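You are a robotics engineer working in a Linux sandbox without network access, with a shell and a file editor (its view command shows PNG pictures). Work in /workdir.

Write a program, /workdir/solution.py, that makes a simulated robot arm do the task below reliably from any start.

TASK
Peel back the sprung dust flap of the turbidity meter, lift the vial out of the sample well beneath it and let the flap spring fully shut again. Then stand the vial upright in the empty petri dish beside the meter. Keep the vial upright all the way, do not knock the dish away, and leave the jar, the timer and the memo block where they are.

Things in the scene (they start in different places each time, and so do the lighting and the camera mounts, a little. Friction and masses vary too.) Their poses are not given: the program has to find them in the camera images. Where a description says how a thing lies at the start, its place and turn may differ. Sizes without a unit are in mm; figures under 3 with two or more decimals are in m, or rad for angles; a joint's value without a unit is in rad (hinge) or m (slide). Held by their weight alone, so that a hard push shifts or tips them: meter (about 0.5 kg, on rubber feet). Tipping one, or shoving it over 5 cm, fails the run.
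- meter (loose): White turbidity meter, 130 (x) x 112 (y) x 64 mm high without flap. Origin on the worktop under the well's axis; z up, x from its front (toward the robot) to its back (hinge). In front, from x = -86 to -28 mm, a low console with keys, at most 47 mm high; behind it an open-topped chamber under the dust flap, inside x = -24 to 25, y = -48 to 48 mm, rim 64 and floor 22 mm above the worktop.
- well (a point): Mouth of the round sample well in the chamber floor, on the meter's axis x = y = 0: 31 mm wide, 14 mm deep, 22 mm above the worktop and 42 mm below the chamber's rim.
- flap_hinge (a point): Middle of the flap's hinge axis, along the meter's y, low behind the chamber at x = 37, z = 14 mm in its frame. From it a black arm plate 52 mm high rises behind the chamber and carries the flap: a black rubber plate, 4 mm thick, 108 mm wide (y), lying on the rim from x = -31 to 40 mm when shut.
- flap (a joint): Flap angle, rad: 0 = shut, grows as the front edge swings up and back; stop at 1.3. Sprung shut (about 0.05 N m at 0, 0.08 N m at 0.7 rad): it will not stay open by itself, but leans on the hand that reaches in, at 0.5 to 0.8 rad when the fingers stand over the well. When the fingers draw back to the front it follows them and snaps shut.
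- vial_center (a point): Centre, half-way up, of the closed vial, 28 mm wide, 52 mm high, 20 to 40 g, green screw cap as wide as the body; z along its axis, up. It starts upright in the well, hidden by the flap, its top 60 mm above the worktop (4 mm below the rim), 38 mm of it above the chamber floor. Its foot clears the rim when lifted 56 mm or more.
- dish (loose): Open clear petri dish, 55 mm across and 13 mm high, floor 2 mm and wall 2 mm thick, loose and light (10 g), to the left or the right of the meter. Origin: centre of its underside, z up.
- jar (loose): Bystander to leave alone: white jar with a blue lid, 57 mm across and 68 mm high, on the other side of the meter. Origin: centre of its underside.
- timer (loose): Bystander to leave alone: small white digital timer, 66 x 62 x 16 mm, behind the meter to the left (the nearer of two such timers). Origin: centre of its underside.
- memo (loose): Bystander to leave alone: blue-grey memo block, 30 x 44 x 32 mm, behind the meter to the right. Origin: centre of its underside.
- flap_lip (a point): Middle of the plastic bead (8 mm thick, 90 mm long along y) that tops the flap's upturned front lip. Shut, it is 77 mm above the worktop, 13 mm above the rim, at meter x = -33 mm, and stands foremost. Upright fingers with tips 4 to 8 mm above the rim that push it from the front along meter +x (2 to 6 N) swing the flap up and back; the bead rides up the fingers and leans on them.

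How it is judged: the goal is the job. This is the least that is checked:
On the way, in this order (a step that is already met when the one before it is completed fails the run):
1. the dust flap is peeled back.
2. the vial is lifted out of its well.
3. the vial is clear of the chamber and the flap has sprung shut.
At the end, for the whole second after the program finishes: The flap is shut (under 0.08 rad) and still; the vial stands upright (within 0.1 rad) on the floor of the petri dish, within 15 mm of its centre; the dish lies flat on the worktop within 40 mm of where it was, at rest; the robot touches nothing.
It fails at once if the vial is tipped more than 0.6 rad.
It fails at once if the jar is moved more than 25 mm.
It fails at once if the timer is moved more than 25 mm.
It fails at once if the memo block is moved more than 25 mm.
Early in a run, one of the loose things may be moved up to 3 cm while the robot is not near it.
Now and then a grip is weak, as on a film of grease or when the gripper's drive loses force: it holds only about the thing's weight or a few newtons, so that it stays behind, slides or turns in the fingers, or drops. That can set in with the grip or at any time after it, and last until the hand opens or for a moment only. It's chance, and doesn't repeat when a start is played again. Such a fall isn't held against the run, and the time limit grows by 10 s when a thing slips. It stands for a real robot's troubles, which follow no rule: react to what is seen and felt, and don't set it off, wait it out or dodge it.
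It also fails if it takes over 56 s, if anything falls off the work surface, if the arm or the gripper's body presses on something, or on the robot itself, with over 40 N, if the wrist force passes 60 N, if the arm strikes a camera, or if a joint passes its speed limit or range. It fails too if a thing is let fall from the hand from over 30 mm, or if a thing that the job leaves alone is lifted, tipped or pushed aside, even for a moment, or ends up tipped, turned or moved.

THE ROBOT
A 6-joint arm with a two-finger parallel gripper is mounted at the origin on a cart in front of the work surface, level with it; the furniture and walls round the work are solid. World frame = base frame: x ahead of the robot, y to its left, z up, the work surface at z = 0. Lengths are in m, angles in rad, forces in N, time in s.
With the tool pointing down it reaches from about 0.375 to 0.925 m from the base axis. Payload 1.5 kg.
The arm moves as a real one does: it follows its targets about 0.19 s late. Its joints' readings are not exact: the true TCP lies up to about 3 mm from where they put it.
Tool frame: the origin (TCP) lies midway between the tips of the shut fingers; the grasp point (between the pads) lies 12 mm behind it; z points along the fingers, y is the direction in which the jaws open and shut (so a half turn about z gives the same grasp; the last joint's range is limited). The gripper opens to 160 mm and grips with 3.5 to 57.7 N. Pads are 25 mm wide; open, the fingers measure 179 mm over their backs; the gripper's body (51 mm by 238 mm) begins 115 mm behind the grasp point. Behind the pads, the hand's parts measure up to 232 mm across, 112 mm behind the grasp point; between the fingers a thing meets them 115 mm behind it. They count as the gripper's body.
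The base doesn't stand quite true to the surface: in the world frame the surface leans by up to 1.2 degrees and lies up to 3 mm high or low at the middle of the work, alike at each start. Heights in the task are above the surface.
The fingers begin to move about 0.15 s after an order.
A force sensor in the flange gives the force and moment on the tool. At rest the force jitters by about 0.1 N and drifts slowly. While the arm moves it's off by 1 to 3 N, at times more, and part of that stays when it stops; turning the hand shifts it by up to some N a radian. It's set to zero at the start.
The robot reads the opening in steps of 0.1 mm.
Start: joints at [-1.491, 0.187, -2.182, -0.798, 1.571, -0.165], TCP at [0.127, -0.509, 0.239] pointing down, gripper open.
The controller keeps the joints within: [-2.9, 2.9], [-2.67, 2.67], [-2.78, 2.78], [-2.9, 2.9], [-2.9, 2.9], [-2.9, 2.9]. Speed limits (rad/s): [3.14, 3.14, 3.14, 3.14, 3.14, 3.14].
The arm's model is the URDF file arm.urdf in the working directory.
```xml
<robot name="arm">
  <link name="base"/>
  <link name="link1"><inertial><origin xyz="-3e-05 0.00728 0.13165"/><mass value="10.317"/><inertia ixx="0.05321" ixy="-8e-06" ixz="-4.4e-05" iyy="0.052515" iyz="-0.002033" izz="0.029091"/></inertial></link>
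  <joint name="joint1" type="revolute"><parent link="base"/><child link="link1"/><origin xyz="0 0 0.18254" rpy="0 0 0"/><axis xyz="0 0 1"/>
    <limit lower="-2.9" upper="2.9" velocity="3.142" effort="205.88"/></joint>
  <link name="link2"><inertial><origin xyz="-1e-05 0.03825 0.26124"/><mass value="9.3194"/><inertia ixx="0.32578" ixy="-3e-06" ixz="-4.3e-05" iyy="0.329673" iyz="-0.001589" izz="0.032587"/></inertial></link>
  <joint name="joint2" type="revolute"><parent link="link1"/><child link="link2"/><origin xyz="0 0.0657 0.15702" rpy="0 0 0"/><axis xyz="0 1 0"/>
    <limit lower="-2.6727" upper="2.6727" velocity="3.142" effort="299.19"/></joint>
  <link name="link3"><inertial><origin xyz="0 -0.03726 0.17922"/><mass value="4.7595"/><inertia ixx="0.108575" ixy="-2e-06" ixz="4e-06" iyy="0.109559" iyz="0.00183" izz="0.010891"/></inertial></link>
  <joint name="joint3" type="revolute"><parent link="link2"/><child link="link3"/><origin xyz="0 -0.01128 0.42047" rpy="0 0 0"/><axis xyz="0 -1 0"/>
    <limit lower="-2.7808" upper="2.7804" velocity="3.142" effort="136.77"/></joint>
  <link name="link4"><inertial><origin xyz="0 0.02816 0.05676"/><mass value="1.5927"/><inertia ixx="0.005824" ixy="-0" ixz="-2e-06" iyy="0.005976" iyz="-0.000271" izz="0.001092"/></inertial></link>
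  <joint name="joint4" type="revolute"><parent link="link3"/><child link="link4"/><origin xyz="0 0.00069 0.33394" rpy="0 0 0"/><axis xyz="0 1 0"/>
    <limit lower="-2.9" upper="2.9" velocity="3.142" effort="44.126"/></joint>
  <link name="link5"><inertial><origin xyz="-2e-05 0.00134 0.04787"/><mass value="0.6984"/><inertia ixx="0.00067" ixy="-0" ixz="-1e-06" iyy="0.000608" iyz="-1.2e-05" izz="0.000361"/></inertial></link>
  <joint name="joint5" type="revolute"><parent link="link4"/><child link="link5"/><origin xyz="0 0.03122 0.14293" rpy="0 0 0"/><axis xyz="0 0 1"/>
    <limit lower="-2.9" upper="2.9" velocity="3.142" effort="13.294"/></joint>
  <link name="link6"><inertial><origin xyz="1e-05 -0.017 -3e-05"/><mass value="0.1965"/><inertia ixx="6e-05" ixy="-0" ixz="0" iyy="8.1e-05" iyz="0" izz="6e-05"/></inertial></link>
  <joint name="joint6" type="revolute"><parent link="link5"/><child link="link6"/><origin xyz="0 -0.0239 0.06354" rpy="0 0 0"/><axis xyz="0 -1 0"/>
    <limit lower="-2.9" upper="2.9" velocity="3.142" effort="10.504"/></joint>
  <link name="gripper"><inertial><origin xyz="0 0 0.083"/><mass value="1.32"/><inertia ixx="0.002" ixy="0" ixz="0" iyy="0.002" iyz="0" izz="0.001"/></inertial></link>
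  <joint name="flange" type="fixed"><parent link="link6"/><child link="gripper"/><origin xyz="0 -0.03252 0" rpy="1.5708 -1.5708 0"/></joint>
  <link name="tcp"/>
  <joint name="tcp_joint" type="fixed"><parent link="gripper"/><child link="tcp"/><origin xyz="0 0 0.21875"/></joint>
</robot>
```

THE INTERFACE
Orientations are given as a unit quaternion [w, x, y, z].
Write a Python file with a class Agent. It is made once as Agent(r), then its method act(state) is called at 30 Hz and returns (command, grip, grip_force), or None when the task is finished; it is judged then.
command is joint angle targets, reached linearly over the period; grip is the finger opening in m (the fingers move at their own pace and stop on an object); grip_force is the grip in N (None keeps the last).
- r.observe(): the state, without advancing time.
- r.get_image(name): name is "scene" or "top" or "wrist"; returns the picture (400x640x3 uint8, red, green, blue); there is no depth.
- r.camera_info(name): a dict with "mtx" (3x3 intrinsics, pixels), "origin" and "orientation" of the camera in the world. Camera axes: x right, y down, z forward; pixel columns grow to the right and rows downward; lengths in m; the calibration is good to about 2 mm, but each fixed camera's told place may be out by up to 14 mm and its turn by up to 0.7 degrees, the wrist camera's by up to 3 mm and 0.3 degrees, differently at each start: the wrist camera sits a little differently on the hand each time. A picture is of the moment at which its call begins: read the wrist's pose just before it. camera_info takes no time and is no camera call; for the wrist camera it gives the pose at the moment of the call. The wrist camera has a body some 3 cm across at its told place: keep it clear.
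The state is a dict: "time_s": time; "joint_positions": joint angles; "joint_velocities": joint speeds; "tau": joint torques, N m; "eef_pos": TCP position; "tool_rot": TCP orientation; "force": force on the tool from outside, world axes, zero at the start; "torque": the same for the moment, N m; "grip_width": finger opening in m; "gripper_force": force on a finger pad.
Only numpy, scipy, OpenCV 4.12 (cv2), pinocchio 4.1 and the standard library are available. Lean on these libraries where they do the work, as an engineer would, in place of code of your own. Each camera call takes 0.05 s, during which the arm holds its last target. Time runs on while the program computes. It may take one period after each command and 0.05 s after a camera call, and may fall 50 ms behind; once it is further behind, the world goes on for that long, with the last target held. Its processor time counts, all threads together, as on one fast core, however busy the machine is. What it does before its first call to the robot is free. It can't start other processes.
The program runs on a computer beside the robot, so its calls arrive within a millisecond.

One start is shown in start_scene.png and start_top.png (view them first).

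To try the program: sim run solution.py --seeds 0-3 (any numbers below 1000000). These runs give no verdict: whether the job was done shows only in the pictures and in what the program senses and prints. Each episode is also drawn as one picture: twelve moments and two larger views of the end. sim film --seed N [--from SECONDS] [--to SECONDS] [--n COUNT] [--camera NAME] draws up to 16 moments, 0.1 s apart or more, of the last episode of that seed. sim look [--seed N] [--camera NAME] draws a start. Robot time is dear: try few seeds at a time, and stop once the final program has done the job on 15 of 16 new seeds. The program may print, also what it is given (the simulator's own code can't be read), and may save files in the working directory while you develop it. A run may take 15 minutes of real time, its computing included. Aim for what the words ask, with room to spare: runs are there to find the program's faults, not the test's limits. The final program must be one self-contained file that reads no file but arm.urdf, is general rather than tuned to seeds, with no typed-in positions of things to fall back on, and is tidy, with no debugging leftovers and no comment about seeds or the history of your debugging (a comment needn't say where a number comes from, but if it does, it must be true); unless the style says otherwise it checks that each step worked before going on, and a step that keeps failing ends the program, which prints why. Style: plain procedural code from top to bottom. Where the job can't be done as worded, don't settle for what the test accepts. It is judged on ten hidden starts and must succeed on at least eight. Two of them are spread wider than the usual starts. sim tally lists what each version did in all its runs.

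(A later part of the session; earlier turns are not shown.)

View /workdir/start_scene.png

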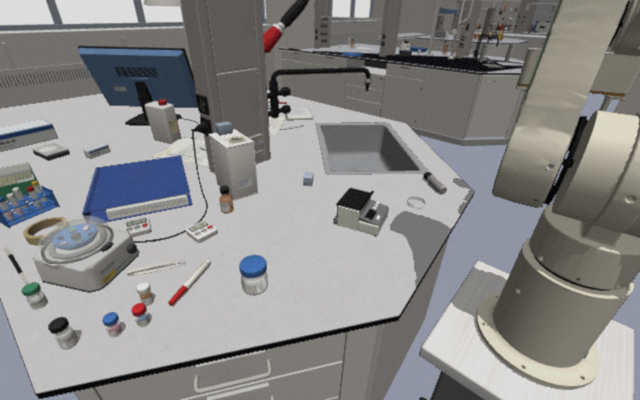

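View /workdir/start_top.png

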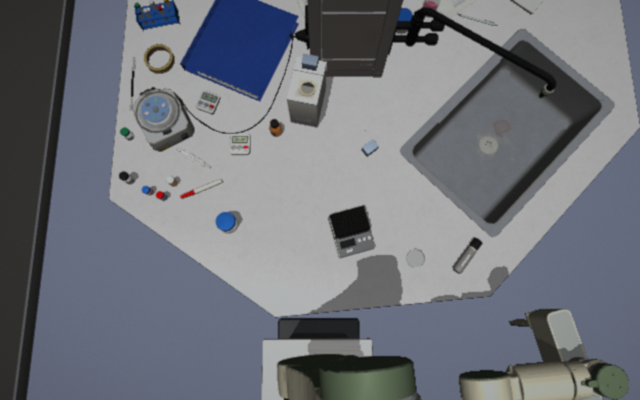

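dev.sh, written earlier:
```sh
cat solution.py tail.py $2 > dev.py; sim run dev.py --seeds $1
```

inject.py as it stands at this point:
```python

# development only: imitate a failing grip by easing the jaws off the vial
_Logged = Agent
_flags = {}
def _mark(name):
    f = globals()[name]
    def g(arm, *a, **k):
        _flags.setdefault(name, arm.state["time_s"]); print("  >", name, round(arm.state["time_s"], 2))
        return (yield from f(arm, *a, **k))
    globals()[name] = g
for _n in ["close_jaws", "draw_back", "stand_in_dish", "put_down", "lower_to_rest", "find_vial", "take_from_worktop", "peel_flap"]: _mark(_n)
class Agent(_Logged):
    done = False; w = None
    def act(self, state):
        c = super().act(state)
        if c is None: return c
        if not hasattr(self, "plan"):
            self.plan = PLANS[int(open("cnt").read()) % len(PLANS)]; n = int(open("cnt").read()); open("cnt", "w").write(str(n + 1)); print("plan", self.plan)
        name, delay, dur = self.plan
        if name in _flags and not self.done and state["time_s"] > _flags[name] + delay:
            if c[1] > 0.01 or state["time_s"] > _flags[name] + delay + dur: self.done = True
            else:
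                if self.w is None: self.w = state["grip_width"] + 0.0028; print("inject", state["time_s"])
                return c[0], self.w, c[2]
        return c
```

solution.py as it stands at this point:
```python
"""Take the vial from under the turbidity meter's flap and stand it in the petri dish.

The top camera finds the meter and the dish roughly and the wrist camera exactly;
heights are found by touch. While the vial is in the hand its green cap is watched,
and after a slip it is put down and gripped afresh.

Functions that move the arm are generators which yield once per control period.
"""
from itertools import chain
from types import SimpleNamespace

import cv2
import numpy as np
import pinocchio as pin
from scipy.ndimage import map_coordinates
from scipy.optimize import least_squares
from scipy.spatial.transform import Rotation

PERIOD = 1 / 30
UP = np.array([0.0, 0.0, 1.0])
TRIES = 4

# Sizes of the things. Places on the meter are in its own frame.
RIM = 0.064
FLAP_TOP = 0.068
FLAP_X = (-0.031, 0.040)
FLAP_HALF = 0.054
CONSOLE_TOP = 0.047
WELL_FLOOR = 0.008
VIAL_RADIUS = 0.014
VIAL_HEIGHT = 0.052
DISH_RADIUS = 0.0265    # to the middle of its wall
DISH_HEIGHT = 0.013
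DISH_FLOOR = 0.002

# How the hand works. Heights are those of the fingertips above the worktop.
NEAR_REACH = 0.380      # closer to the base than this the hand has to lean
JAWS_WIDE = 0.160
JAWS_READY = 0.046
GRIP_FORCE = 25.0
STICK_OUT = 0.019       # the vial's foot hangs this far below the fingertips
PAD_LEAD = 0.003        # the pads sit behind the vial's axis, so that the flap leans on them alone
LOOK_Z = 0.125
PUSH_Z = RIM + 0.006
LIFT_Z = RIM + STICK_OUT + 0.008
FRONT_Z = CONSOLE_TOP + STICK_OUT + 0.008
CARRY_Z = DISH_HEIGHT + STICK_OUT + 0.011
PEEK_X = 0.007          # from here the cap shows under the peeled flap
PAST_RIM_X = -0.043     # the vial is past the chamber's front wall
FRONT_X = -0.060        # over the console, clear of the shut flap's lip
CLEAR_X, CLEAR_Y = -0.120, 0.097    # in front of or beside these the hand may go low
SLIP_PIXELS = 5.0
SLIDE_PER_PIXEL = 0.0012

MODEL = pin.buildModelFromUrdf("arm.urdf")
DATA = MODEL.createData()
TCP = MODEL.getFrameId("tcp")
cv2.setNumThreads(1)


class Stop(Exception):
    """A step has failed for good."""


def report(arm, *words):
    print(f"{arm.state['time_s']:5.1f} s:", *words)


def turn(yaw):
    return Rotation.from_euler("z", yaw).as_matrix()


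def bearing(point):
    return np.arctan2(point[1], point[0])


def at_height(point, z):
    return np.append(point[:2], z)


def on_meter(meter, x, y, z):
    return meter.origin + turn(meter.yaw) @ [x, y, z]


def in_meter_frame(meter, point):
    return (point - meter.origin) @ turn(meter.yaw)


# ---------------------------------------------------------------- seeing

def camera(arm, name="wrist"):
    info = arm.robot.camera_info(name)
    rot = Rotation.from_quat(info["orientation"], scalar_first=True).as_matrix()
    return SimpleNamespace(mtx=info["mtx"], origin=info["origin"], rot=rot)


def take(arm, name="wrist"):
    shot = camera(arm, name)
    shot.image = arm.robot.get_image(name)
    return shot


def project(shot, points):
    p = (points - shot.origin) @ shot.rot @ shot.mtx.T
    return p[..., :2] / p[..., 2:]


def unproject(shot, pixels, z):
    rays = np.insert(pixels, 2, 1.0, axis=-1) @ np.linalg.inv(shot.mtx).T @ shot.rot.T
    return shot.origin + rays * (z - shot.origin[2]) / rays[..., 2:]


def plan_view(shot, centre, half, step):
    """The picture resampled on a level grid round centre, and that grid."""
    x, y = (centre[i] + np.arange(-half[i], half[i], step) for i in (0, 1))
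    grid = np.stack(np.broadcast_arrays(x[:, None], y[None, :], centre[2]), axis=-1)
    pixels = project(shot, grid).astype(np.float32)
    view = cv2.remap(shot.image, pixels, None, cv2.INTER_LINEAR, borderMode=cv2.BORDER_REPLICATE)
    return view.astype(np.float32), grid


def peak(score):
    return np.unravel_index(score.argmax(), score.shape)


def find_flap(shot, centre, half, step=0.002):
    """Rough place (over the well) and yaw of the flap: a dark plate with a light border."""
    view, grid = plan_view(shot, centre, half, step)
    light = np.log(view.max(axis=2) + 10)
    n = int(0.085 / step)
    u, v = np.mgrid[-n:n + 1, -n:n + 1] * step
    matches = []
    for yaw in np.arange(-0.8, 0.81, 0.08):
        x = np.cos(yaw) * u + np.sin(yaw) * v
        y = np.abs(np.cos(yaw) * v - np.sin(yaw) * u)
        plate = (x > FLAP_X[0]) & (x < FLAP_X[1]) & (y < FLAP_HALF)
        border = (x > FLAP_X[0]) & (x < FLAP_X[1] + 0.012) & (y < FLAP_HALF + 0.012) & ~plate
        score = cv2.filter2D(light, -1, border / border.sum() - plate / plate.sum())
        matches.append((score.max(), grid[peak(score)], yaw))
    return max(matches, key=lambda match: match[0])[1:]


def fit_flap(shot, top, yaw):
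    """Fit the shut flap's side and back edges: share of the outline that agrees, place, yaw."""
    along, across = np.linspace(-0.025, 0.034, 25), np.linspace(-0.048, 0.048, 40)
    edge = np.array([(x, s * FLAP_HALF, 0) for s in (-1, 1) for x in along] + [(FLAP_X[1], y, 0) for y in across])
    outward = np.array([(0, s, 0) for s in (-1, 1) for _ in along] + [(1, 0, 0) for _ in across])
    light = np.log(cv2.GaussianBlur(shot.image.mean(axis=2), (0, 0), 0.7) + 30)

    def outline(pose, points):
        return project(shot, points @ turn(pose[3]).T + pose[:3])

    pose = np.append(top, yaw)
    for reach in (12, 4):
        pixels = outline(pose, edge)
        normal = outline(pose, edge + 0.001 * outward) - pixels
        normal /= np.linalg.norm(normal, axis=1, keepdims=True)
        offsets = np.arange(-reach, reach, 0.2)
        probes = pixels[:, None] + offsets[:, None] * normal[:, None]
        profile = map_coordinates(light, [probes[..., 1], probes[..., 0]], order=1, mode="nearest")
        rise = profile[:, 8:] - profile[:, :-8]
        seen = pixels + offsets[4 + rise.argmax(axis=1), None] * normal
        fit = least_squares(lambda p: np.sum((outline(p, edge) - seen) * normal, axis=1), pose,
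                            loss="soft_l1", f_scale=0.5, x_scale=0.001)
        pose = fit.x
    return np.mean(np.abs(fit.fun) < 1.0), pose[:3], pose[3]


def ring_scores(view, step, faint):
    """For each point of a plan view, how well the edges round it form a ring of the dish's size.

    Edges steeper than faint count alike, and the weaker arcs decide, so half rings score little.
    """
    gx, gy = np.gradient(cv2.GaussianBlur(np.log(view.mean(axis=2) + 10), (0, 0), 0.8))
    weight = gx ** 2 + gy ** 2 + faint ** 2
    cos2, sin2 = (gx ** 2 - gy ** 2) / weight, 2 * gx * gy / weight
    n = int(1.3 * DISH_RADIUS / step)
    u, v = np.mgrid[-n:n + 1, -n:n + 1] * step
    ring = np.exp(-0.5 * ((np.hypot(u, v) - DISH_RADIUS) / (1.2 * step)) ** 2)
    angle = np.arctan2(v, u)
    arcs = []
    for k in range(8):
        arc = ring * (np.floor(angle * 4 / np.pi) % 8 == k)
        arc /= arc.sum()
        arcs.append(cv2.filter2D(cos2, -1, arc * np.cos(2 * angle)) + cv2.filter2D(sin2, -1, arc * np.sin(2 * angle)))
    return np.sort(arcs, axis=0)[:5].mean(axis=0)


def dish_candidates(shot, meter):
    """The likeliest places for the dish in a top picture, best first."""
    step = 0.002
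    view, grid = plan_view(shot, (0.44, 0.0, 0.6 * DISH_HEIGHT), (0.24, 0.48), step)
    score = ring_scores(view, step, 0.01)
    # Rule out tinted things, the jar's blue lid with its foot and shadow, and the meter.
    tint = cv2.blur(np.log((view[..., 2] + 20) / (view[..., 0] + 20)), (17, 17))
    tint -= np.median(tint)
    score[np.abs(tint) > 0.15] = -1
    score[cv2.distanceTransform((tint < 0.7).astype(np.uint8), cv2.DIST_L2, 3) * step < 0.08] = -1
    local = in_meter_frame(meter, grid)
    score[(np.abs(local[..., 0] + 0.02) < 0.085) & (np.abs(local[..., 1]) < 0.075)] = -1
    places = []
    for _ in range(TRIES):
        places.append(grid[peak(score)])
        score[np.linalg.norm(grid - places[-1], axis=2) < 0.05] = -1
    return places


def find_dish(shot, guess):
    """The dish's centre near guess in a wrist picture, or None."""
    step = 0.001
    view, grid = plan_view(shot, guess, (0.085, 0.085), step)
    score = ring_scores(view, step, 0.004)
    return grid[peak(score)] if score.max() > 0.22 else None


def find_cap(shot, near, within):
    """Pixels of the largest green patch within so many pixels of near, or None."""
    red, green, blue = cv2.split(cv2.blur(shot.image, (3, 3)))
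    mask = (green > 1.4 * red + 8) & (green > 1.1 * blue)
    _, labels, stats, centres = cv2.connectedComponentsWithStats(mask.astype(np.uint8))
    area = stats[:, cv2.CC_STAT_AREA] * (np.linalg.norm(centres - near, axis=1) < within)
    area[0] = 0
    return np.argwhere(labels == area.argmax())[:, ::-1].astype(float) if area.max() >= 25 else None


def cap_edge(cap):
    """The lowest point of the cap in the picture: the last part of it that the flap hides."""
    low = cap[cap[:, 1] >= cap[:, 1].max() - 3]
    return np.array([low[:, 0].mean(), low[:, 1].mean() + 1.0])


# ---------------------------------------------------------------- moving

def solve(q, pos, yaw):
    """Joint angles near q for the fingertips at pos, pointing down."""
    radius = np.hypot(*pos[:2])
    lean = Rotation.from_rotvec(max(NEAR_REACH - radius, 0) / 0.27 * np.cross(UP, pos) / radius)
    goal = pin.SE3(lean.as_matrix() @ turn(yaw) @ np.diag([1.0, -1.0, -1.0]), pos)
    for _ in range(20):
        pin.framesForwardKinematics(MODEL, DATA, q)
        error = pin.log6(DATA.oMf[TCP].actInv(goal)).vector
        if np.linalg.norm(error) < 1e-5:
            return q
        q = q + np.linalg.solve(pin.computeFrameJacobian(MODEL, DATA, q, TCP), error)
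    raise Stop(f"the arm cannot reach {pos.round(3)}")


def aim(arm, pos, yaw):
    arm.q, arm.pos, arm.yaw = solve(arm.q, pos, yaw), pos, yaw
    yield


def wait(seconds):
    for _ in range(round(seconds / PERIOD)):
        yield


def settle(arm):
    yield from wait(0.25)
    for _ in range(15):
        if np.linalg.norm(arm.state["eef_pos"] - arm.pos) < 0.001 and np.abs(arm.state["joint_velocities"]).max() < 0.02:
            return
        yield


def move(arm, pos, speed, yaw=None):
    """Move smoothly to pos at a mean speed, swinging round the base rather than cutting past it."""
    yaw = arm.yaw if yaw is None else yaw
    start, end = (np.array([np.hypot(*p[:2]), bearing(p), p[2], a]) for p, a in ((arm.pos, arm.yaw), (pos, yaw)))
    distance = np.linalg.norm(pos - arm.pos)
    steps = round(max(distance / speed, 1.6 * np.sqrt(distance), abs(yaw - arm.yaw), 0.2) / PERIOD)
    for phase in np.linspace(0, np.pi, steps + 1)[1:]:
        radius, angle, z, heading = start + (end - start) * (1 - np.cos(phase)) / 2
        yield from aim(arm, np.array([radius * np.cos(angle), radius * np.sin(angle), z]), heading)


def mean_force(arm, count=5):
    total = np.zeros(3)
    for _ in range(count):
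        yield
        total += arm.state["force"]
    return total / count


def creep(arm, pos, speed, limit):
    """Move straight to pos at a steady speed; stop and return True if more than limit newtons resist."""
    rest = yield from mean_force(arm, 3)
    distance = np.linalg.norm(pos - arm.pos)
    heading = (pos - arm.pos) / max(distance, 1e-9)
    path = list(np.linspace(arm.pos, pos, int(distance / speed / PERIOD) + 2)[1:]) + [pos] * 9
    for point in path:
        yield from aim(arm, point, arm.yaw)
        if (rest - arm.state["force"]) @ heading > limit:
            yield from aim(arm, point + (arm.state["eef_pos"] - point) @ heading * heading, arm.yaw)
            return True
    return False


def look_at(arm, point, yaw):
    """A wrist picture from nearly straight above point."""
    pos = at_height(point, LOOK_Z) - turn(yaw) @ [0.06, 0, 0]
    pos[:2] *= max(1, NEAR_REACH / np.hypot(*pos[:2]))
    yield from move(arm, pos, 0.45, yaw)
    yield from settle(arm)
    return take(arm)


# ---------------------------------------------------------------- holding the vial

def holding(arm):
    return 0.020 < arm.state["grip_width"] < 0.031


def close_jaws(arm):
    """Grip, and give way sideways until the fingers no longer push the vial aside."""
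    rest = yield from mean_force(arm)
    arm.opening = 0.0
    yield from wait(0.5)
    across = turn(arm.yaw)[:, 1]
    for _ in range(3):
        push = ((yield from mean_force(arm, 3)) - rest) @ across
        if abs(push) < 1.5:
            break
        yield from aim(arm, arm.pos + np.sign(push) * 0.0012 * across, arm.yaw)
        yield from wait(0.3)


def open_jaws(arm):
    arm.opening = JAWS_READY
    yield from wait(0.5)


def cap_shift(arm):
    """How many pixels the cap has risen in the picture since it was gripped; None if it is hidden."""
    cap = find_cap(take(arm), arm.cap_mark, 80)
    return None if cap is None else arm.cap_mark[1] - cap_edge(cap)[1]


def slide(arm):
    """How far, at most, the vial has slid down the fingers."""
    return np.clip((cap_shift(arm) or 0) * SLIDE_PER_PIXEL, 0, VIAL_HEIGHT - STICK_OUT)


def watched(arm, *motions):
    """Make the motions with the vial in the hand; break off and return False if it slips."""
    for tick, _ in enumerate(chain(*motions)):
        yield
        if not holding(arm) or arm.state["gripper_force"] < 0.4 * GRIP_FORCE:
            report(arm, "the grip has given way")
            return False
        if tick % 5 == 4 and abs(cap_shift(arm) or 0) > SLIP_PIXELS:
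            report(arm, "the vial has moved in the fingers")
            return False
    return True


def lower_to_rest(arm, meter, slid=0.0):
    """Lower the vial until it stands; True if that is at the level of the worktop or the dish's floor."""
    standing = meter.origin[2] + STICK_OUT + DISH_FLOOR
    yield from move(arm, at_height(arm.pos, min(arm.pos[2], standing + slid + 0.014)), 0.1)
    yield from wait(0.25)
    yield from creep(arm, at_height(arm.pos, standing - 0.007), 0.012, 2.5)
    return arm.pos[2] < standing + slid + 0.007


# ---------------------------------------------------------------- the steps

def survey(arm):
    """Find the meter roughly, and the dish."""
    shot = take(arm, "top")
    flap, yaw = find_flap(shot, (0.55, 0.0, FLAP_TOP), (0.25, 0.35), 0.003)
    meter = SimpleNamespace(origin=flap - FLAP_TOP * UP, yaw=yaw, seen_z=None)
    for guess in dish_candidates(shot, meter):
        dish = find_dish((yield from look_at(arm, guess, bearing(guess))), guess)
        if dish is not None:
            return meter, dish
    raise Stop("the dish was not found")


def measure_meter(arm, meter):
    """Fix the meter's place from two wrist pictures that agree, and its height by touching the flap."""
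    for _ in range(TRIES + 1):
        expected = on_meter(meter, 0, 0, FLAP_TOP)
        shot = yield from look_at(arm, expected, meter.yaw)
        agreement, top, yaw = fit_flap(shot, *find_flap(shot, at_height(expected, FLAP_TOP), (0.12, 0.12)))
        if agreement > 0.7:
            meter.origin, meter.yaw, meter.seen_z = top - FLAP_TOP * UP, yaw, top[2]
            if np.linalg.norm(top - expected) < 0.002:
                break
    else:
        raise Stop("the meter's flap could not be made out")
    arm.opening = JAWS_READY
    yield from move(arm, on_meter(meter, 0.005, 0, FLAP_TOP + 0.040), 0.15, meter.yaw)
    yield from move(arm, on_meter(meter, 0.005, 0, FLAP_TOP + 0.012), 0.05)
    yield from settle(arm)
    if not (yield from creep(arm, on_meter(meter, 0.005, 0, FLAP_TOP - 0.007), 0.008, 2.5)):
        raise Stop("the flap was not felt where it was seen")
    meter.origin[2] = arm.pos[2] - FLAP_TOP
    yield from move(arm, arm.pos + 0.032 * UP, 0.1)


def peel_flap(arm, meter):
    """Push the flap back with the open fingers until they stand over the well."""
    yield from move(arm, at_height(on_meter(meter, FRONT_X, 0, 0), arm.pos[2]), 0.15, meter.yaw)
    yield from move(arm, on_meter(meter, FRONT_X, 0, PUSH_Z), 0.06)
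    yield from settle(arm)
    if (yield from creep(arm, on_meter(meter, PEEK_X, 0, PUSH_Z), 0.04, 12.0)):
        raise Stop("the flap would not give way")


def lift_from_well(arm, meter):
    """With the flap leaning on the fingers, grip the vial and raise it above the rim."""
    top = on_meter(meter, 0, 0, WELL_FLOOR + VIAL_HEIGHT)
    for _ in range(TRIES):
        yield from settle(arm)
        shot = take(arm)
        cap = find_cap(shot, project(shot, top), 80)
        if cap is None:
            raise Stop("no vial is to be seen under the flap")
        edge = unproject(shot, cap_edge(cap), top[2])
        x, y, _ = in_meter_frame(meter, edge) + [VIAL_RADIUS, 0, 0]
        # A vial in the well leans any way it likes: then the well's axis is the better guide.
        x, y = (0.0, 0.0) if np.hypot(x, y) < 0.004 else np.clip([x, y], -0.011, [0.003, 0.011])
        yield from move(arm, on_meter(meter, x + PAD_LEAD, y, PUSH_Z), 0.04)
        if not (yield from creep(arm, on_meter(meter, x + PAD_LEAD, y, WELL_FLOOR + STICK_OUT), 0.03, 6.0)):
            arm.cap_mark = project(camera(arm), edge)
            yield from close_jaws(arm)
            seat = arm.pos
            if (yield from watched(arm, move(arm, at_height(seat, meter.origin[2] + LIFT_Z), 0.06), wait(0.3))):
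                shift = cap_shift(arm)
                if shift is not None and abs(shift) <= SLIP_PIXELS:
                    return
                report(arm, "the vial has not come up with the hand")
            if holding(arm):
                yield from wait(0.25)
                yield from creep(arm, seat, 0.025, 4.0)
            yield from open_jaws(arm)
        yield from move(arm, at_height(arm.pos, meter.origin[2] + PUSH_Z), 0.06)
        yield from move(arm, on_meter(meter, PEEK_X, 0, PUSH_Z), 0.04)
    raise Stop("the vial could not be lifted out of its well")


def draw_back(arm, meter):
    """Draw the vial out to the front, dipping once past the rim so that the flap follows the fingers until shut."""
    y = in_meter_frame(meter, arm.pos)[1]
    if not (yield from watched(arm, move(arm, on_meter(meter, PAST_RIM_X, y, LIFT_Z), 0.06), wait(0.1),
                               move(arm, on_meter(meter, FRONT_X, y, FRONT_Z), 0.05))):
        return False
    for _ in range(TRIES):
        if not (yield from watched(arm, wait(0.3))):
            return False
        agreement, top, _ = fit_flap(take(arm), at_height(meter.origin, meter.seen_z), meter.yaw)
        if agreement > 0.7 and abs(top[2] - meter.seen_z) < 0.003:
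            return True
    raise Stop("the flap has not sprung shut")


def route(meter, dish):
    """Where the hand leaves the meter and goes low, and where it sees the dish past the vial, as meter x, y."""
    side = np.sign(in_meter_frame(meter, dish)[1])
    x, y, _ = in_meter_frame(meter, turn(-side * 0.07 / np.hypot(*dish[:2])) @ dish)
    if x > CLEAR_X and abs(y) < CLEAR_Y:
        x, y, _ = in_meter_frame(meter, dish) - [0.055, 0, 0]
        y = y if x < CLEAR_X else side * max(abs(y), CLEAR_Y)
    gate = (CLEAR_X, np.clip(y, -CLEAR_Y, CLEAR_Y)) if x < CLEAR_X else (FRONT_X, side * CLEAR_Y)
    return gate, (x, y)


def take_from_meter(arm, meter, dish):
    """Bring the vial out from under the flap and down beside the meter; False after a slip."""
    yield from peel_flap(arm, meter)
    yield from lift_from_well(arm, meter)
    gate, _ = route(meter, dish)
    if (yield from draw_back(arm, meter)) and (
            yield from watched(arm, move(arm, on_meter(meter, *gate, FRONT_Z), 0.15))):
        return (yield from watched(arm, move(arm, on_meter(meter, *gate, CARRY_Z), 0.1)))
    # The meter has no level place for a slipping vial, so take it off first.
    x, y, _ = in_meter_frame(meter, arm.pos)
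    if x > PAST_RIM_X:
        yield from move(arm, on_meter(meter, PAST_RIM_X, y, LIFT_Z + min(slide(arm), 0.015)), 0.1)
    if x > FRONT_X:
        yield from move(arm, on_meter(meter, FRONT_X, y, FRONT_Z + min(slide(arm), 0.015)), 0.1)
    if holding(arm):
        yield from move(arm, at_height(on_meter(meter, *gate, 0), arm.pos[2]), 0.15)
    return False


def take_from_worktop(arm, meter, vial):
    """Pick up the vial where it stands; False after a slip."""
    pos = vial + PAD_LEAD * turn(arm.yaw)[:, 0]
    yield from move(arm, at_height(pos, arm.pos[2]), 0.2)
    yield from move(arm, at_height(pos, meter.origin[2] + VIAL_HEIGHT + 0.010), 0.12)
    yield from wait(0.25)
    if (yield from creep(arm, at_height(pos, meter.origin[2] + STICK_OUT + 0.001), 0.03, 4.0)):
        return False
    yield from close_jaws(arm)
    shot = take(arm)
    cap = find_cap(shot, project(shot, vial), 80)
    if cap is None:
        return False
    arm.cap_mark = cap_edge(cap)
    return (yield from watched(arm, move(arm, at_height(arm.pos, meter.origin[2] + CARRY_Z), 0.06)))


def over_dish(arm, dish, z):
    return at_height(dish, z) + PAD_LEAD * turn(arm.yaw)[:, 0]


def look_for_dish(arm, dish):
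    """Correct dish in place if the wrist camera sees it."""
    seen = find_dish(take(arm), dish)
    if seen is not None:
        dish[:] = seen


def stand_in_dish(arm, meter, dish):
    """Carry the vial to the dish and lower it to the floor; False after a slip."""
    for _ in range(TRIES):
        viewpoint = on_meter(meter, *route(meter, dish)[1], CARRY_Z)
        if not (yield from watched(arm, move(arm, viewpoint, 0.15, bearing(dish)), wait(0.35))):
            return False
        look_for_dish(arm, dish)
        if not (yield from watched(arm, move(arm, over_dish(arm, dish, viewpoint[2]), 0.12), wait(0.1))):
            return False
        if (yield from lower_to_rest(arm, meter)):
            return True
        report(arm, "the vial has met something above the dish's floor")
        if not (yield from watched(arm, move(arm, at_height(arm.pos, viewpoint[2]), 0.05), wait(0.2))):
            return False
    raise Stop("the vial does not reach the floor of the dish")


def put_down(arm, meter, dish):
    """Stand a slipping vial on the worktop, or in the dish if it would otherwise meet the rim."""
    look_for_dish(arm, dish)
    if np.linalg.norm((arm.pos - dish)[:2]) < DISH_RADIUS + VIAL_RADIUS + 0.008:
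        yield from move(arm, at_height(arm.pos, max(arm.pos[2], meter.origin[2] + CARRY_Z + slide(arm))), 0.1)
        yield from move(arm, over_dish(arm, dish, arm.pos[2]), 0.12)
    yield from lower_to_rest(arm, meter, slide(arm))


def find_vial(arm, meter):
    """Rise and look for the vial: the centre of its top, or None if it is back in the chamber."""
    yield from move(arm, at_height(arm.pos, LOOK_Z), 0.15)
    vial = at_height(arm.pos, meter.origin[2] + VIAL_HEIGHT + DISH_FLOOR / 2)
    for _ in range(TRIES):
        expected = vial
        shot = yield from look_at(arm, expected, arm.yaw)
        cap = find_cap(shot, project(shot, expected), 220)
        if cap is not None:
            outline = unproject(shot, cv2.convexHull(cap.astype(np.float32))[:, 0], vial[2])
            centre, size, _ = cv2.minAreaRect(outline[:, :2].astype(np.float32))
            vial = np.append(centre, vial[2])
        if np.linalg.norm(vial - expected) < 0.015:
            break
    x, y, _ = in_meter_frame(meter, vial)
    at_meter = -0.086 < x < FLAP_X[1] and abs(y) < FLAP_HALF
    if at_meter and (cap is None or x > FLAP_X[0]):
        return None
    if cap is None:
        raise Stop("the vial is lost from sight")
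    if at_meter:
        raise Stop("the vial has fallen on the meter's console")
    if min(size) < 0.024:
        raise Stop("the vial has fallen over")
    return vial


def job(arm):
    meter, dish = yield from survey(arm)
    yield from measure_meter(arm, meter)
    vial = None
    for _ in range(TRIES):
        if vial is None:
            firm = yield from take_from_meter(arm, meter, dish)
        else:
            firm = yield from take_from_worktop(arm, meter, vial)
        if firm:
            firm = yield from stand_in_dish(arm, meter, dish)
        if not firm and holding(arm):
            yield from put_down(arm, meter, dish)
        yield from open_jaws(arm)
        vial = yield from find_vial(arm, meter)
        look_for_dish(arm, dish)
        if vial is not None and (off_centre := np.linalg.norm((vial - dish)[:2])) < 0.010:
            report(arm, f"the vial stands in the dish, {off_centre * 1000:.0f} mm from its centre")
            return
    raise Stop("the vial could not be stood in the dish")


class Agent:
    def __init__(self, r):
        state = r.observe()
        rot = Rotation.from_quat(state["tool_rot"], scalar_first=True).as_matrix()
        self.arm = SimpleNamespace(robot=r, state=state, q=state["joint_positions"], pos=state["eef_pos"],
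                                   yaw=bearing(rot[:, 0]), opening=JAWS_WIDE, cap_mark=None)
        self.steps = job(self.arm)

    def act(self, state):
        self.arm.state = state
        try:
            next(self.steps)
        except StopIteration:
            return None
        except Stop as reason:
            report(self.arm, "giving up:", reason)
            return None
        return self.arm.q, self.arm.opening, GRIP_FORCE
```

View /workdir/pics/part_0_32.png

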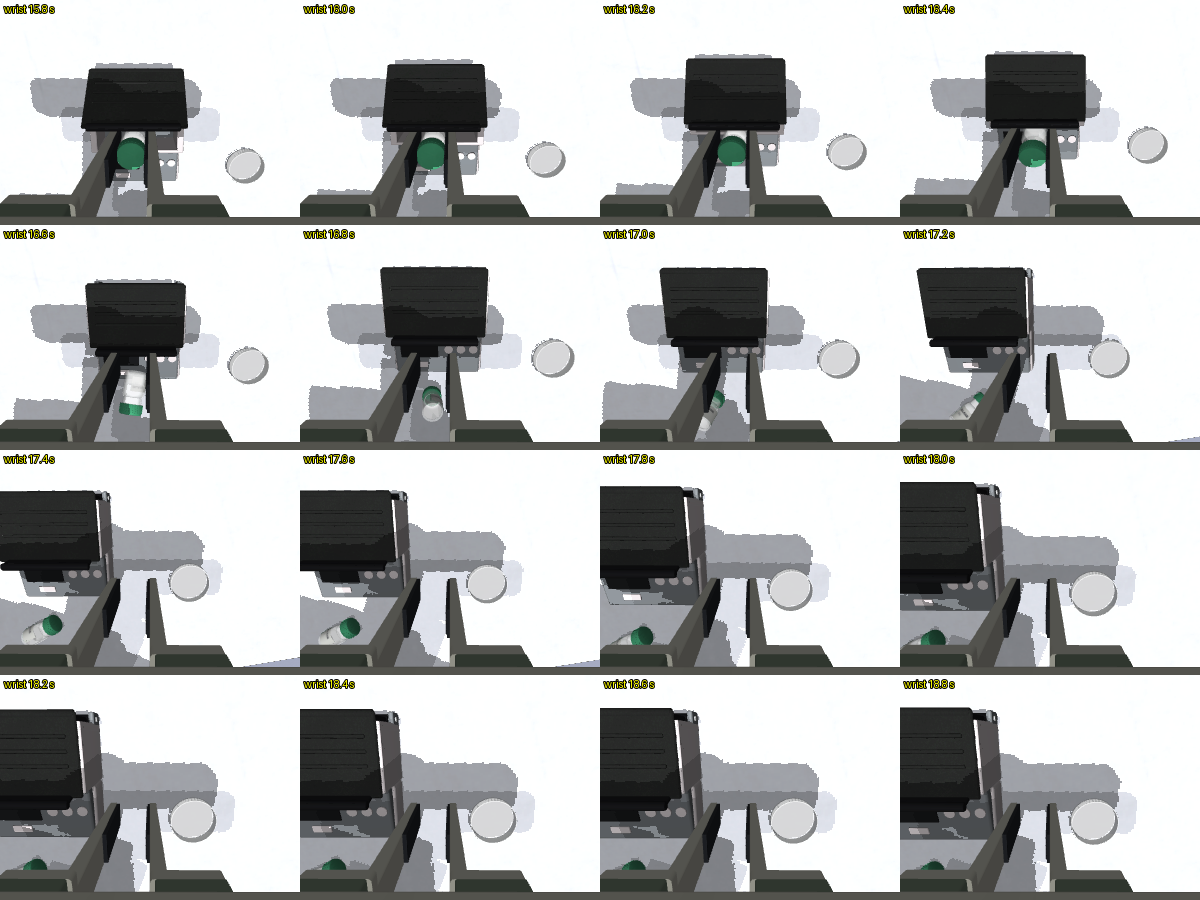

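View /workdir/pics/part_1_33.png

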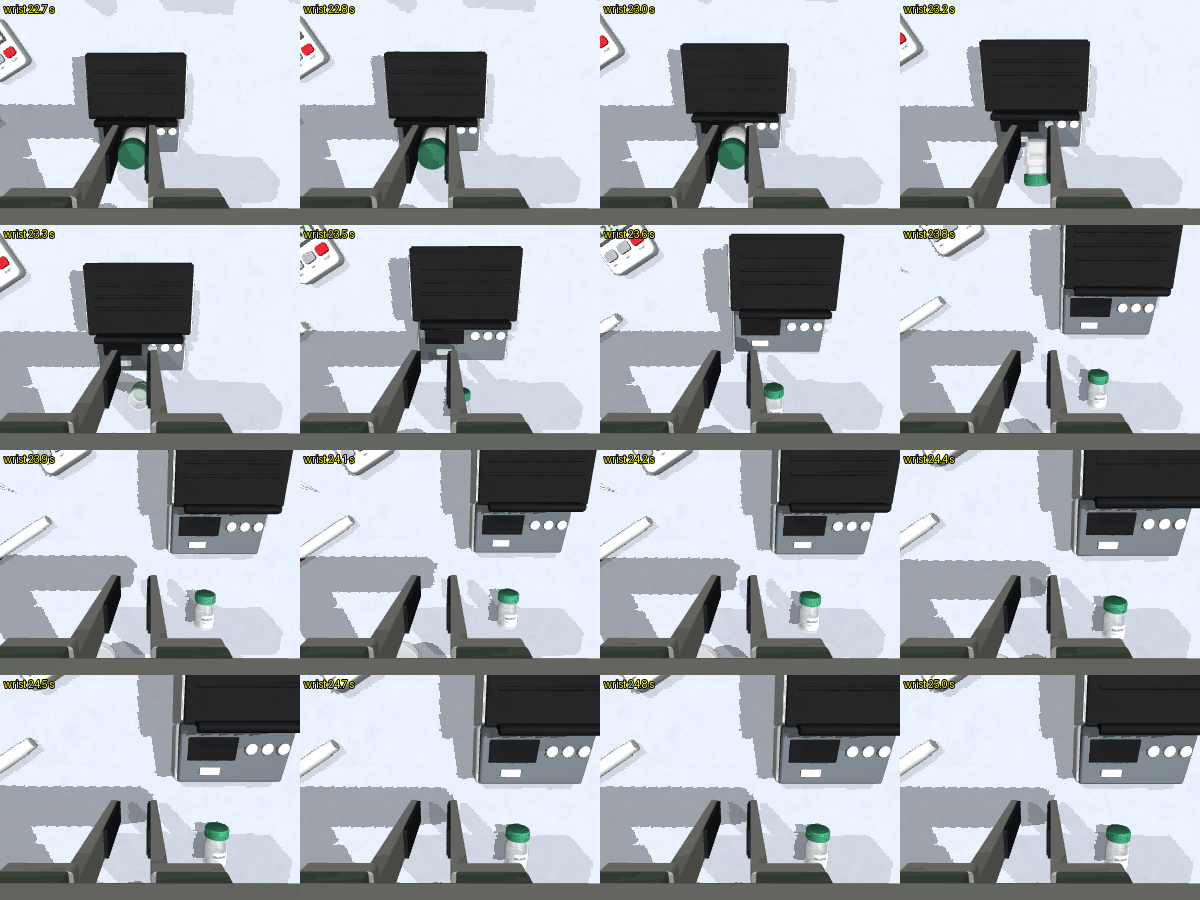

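```bash
cd /workdir; python3 - <<'E'
s=open('solution.py').read()
def sub(a,b):
    global s
    assert s.count(a)==1,a
    s=s.replace(a,b)
def between(a,b,new):
    global s
    i=s.index(a); j=s.index(b,i); s=s[:i]+new+s[j:]
sub("JAWS_READY = 0.046\n","JAWS_CHAMBER = 0.056    # passes round a vial that leans in the well\nJAWS_WORKTOP = 0.046\n")
sub("PEEK_X = 0.007 ","PEEK_X = 0.010 ")
sub("def ring_scores",'''def see_flap(shot, meter):
    """Place and yaw of the shut flap near where the meter is thought to be, or None."""
    rough = find_flap(shot, at_height(meter.origin, FLAP_TOP), (0.12, 0.12), 0.002)
    agreement, top, yaw = fit_flap(shot, *rough)
    return (top, yaw) if agreement > 0.7 else None


def ring_scores''')
sub("half, step=0.002):","half, step):")
between("def close_jaws","def cap_shift",'''def close_jaws(arm, edge):
    """Grip, give way sideways until the vial is no longer pushed aside, and mark where its cap shows.

    edge is the point of the cap nearest the robot, for the mark in case the flap hides it.
    """
    rest = yield from mean_force(arm)
    arm.opening = 0.0
    yield from wait(0.55)
    across = turn(arm.yaw)[:, 1]
    for _ in range(3):
        push = ((yield from mean_force(arm, 3)) - rest) @ across
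        if abs(push) < 1.5:
            break
        yield from aim(arm, arm.pos + np.sign(push) * 0.0012 * across, arm.yaw)
        yield from wait(0.3)
    shot = take(arm)
    cap = find_cap(shot, project(shot, edge), 80)
    arm.cap_mark = project(shot, edge) if cap is None else cap_edge(cap)


def open_jaws(arm, opening):
    arm.opening = opening
    yield from wait(0.5)


''')
between("def camera(","def project",'''def take(arm, name="wrist"):
    """A picture together with the camera's pose."""
    info = arm.robot.camera_info(name)
    rot = Rotation.from_quat(info["orientation"], scalar_first=True).as_matrix()
    return SimpleNamespace(mtx=info["mtx"], origin=info["origin"], rot=rot, image=arm.robot.get_image(name))


''')
sub('''        shot = yield from look_at(arm, expected, meter.yaw)
        agreement, top, yaw = fit_flap(shot, *find_flap(shot, at_height(expected, FLAP_TOP), (0.12, 0.12)))
        if agreement > 0.7:
            meter.origin, meter.yaw, meter.seen_z = top - FLAP_TOP * UP, yaw, top[2]
''','''        flap = see_flap((yield from look_at(arm, expected, meter.yaw)), meter)
        if flap is not None:
            top, meter.yaw = flap
            meter.origin, meter.seen_z = top - FLAP_TOP * UP, top[2]
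''')
sub('''    arm.opening = JAWS_READY
    yield from move(arm, on_meter(meter, 0.005''','''    arm.opening = JAWS_CHAMBER
    yield from move(arm, on_meter(meter, 0.005''')
sub('''over the well."""
    yield from move''','''over the well."""
    arm.opening = JAWS_CHAMBER
    yield from move''')
between("    top = on_meter(meter, 0, 0, WELL_FLOOR + VIAL_HEIGHT)","def draw_back",'''    top = on_meter(meter, 0, 0, WELL_FLOOR + VIAL_HEIGHT)
    seat = on_meter(meter, PAD_LEAD, 0, WELL_FLOOR + STICK_OUT)
    for _ in range(TRIES):
        yield from wait(0.1)
        shot = take(arm)
        cap = find_cap(shot, project(shot, top), 80)
        if cap is None:
            raise Stop("no vial is to be seen under the flap")
        yield from move(arm, at_height(seat, arm.pos[2]), 0.04)
        if not (yield from creep(arm, seat, 0.03, 6.0)):
            yield from close_jaws(arm, unproject(shot, cap_edge(cap), top[2]))
            seat = arm.pos
            if (yield from watched(arm, move(arm, at_height(seat, meter.origin[2] + LIFT_Z), 0.06), wait(0.25))):
                shift = cap_shift(arm)
                if shift is not None and abs(shift) <= SLIP_PIXELS:
                    return
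                report(arm, "the vial has not come up with the hand")
            yield from wait(0.25)
            if holding(arm):
                yield from creep(arm, seat, 0.025, 4.0)
            yield from open_jaws(arm, JAWS_CHAMBER)
        yield from move(arm, at_height(arm.pos, meter.origin[2] + PUSH_Z), 0.06)
        yield from move(arm, on_meter(meter, PEEK_X, 0, PUSH_Z), 0.04)
        yield from settle(arm)
    raise Stop("the vial could not be lifted out of its well")


''')
sub('''        agreement, top, _ = fit_flap(take(arm), at_height(meter.origin, meter.seen_z), meter.yaw)
        if agreement > 0.7 and abs(top[2] - meter.seen_z) < 0.003:
            return True
''','''        flap = see_flap(take(arm), meter)
        if flap is not None and abs(flap[0][2] - meter.seen_z) < 0.003:
            meter.origin[:2], meter.yaw = flap[0][:2], flap[1]
            return True
''')
sub('''    yield from close_jaws(arm)
    shot = take(arm)
    cap = find_cap(shot, project(shot, vial), 80)
    if cap is None:
        return False
    arm.cap_mark = cap_edge(cap)
''','''    yield from close_jaws(arm, vial - VIAL_RADIUS * forward)
''')
sub('''    pos = vial + PAD_LEAD * turn(arm.yaw)[:, 0]
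''','''    forward = turn(arm.yaw)[:, 0]
    pos = vial + PAD_LEAD * forward
''')
sub("        yield from open_jaws(arm)\n","        yield from open_jaws(arm, JAWS_WORKTOP)\n")
sub('''        if not firm and holding(arm):
            yield from put_down(arm, meter, dish)
''','''        if not firm and holding(arm):
            yield from put_down(arm, meter, dish)
''')
open('solution.py','w').write(s)

s=open('inject.py').read()
s=s.replace('''        c = super().act(state)
''','''        if self.w is not None and not self.done and self.plan[2] == "soft": state = dict(state, gripper_force=1.0)
        c = super().act(state)
''').replace("state[\"time_s\"] > _flags[name] + delay + dur","(dur != 'soft' and state[\"time_s\"] > _flags[name] + delay + dur)").replace("                return c[0], self.w, c[2]","                return (c[0], c[1], 3.5) if dur == 'soft' else (c[0], self.w, c[2])")
s=s.replace('class Agent(_Logged):','''_sf=see_flap
def see_flap(s,m):
    r=_sf(s,m); print("   flap",r and (r[0]-m.origin, r[1]-m.yaw)); return r
class Agent(_Logged):''')
open('inject.py','w').write(s)
E
(cat inject.py; echo 'PLANS=[("close_jaws",1.7,0.25),("draw_back",0.3,"soft"),("stand_in_dish",1.6,"soft"),("close_jaws",1.9,"soft")]') > inj.py; echo 0 > cnt
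for s in 31 57 9 60; do sh dev.sh $s inj.py; done
```

```text
seed 31: ran (31.7 s, 0.13 s of it while the program computed)
  peaks (forces smoothed over 0.04 s; joint_speed as a share of its limit): {'wrist_N': 8.29, 'joint_speed': 0.49}
  printed:
    plan ('close_jaws', 1.7, 0.25)
       flap (array([-0.0143, -0.0072,  0.0637]), np.float64(0.057186026378373916))
       flap (array([0.0002, 0.0001, 0.0679]), np.float64(0.00012454613288486946))
      > peel_flap 7.33
      > close_jaws 12.95
    inject 14.7
     14.9 s: the grip has given way
      > close_jaws 18.63
      > draw_back 21.17
       flap (array([-0.0001,  0.0001,  0.0647]), np.float64(-0.0002927438602622415))
      > stand_in_dish 24.4
      > lower_to_rest 26.13
      > find_vial 28.8
     30.3 s: the vial stands in the dish, 1 mm from its centre
    saved 8819
seed 31 drawn, picture: /workdir/pics/film_18_31.png
1 run
seed 57: ran (23.49 s, 0.14 s of it while the program computed)
  peaks (forces smoothed over 0.04 s; joint_speed as a share of its limit): {'wrist_N': 8.33, 'joint_speed': 0.42}
  printed:
    plan ('draw_back', 0.3, 'soft')
       flap (array([ 0.0008, -0.0016,  0.0664]), np.float64(-0.02194876102160291))
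       flap (array([ 0.   , -0.   ,  0.068]), np.float64(0.001497273742785854))
      > peel_flap 6.97
      > close_jaws 12.59
      > draw_back 15.12
    inject 15.475
     15.5 s: the grip has given way
      > put_down 16.84
      > lower_to_rest 17.51
      > find_vial 20.66
     22.1 s: the vial stands in the dish, 5 mm from its centre
    saved 0592
seed 57 drawn, picture: /workdir/pics/film_19_57.png
1 run
seed 9: ran (36.12 s, 0.22 s of it while the program computed)
  peaks (forces smoothed over 0.04 s; joint_speed as a share of its limit): {'wrist_N': 17.57, 'joint_speed': 0.34}
  printed:
    plan ('stand_in_dish', 1.6, 'soft')
       flap (array([-0.0118, -0.0097,  0.0645]), np.float64(0.002547637614853493))
       flap (array([-0.0001, -0.    ,  0.068 ]), np.float64(-0.0005517445384990438))
      > peel_flap 6.82
      > close_jaws 12.57
      > draw_back 15.1
       flap (array([-0.0003,  0.    ,  0.0659]), np.float64(0.0017879737613366309))
      > stand_in_dish 18.65
    inject 20.2667
     20.3 s: the grip has given way
      > put_down 20.3
      > lower_to_rest 20.3
      > find_vial 23.13
      > take_from_worktop 24.63
      > close_jaws 27.77
      > stand_in_dish 29.12
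      > lower_to_rest 30.75
      > find_vial 33.15
     34.6 s: the vial stands in the dish, 3 mm from its centre
    saved 5898
seed 9 drawn, picture: /workdir/pics/film_20_9.png
1 run
seed 60: ran (37.24 s, 0.12 s of it while the program computed)
  peaks (forces smoothed over 0.04 s; joint_speed as a share of its limit): {'wrist_N': 16.17, 'joint_speed': 0.48}
  printed:
    plan ('close_jaws', 1.9, 'soft')
       flap (array([-0.0104, -0.0004,  0.0637]), np.float64(0.04770166509538204))
       flap (array([-0.    ,  0.0001,  0.0681]), np.float64(0.0007194806778981766))
      > peel_flap 7.72
      > close_jaws 13.34
    inject 15.3083
     15.3 s: the grip has given way
      > close_jaws 22.36
      > draw_back 24.89
       flap (array([-0.0001,  0.0001,  0.064 ]), np.float64(0.00017698420196127218))
      > stand_in_dish 28.26
      > lower_to_rest 31.51
      > find_vial 34.31
     35.8 s: the vial stands in the dish, 1 mm from its centre
    saved 0235
seed 60 drawn, picture: /workdir/pics/film_21_60.png
1 run
```

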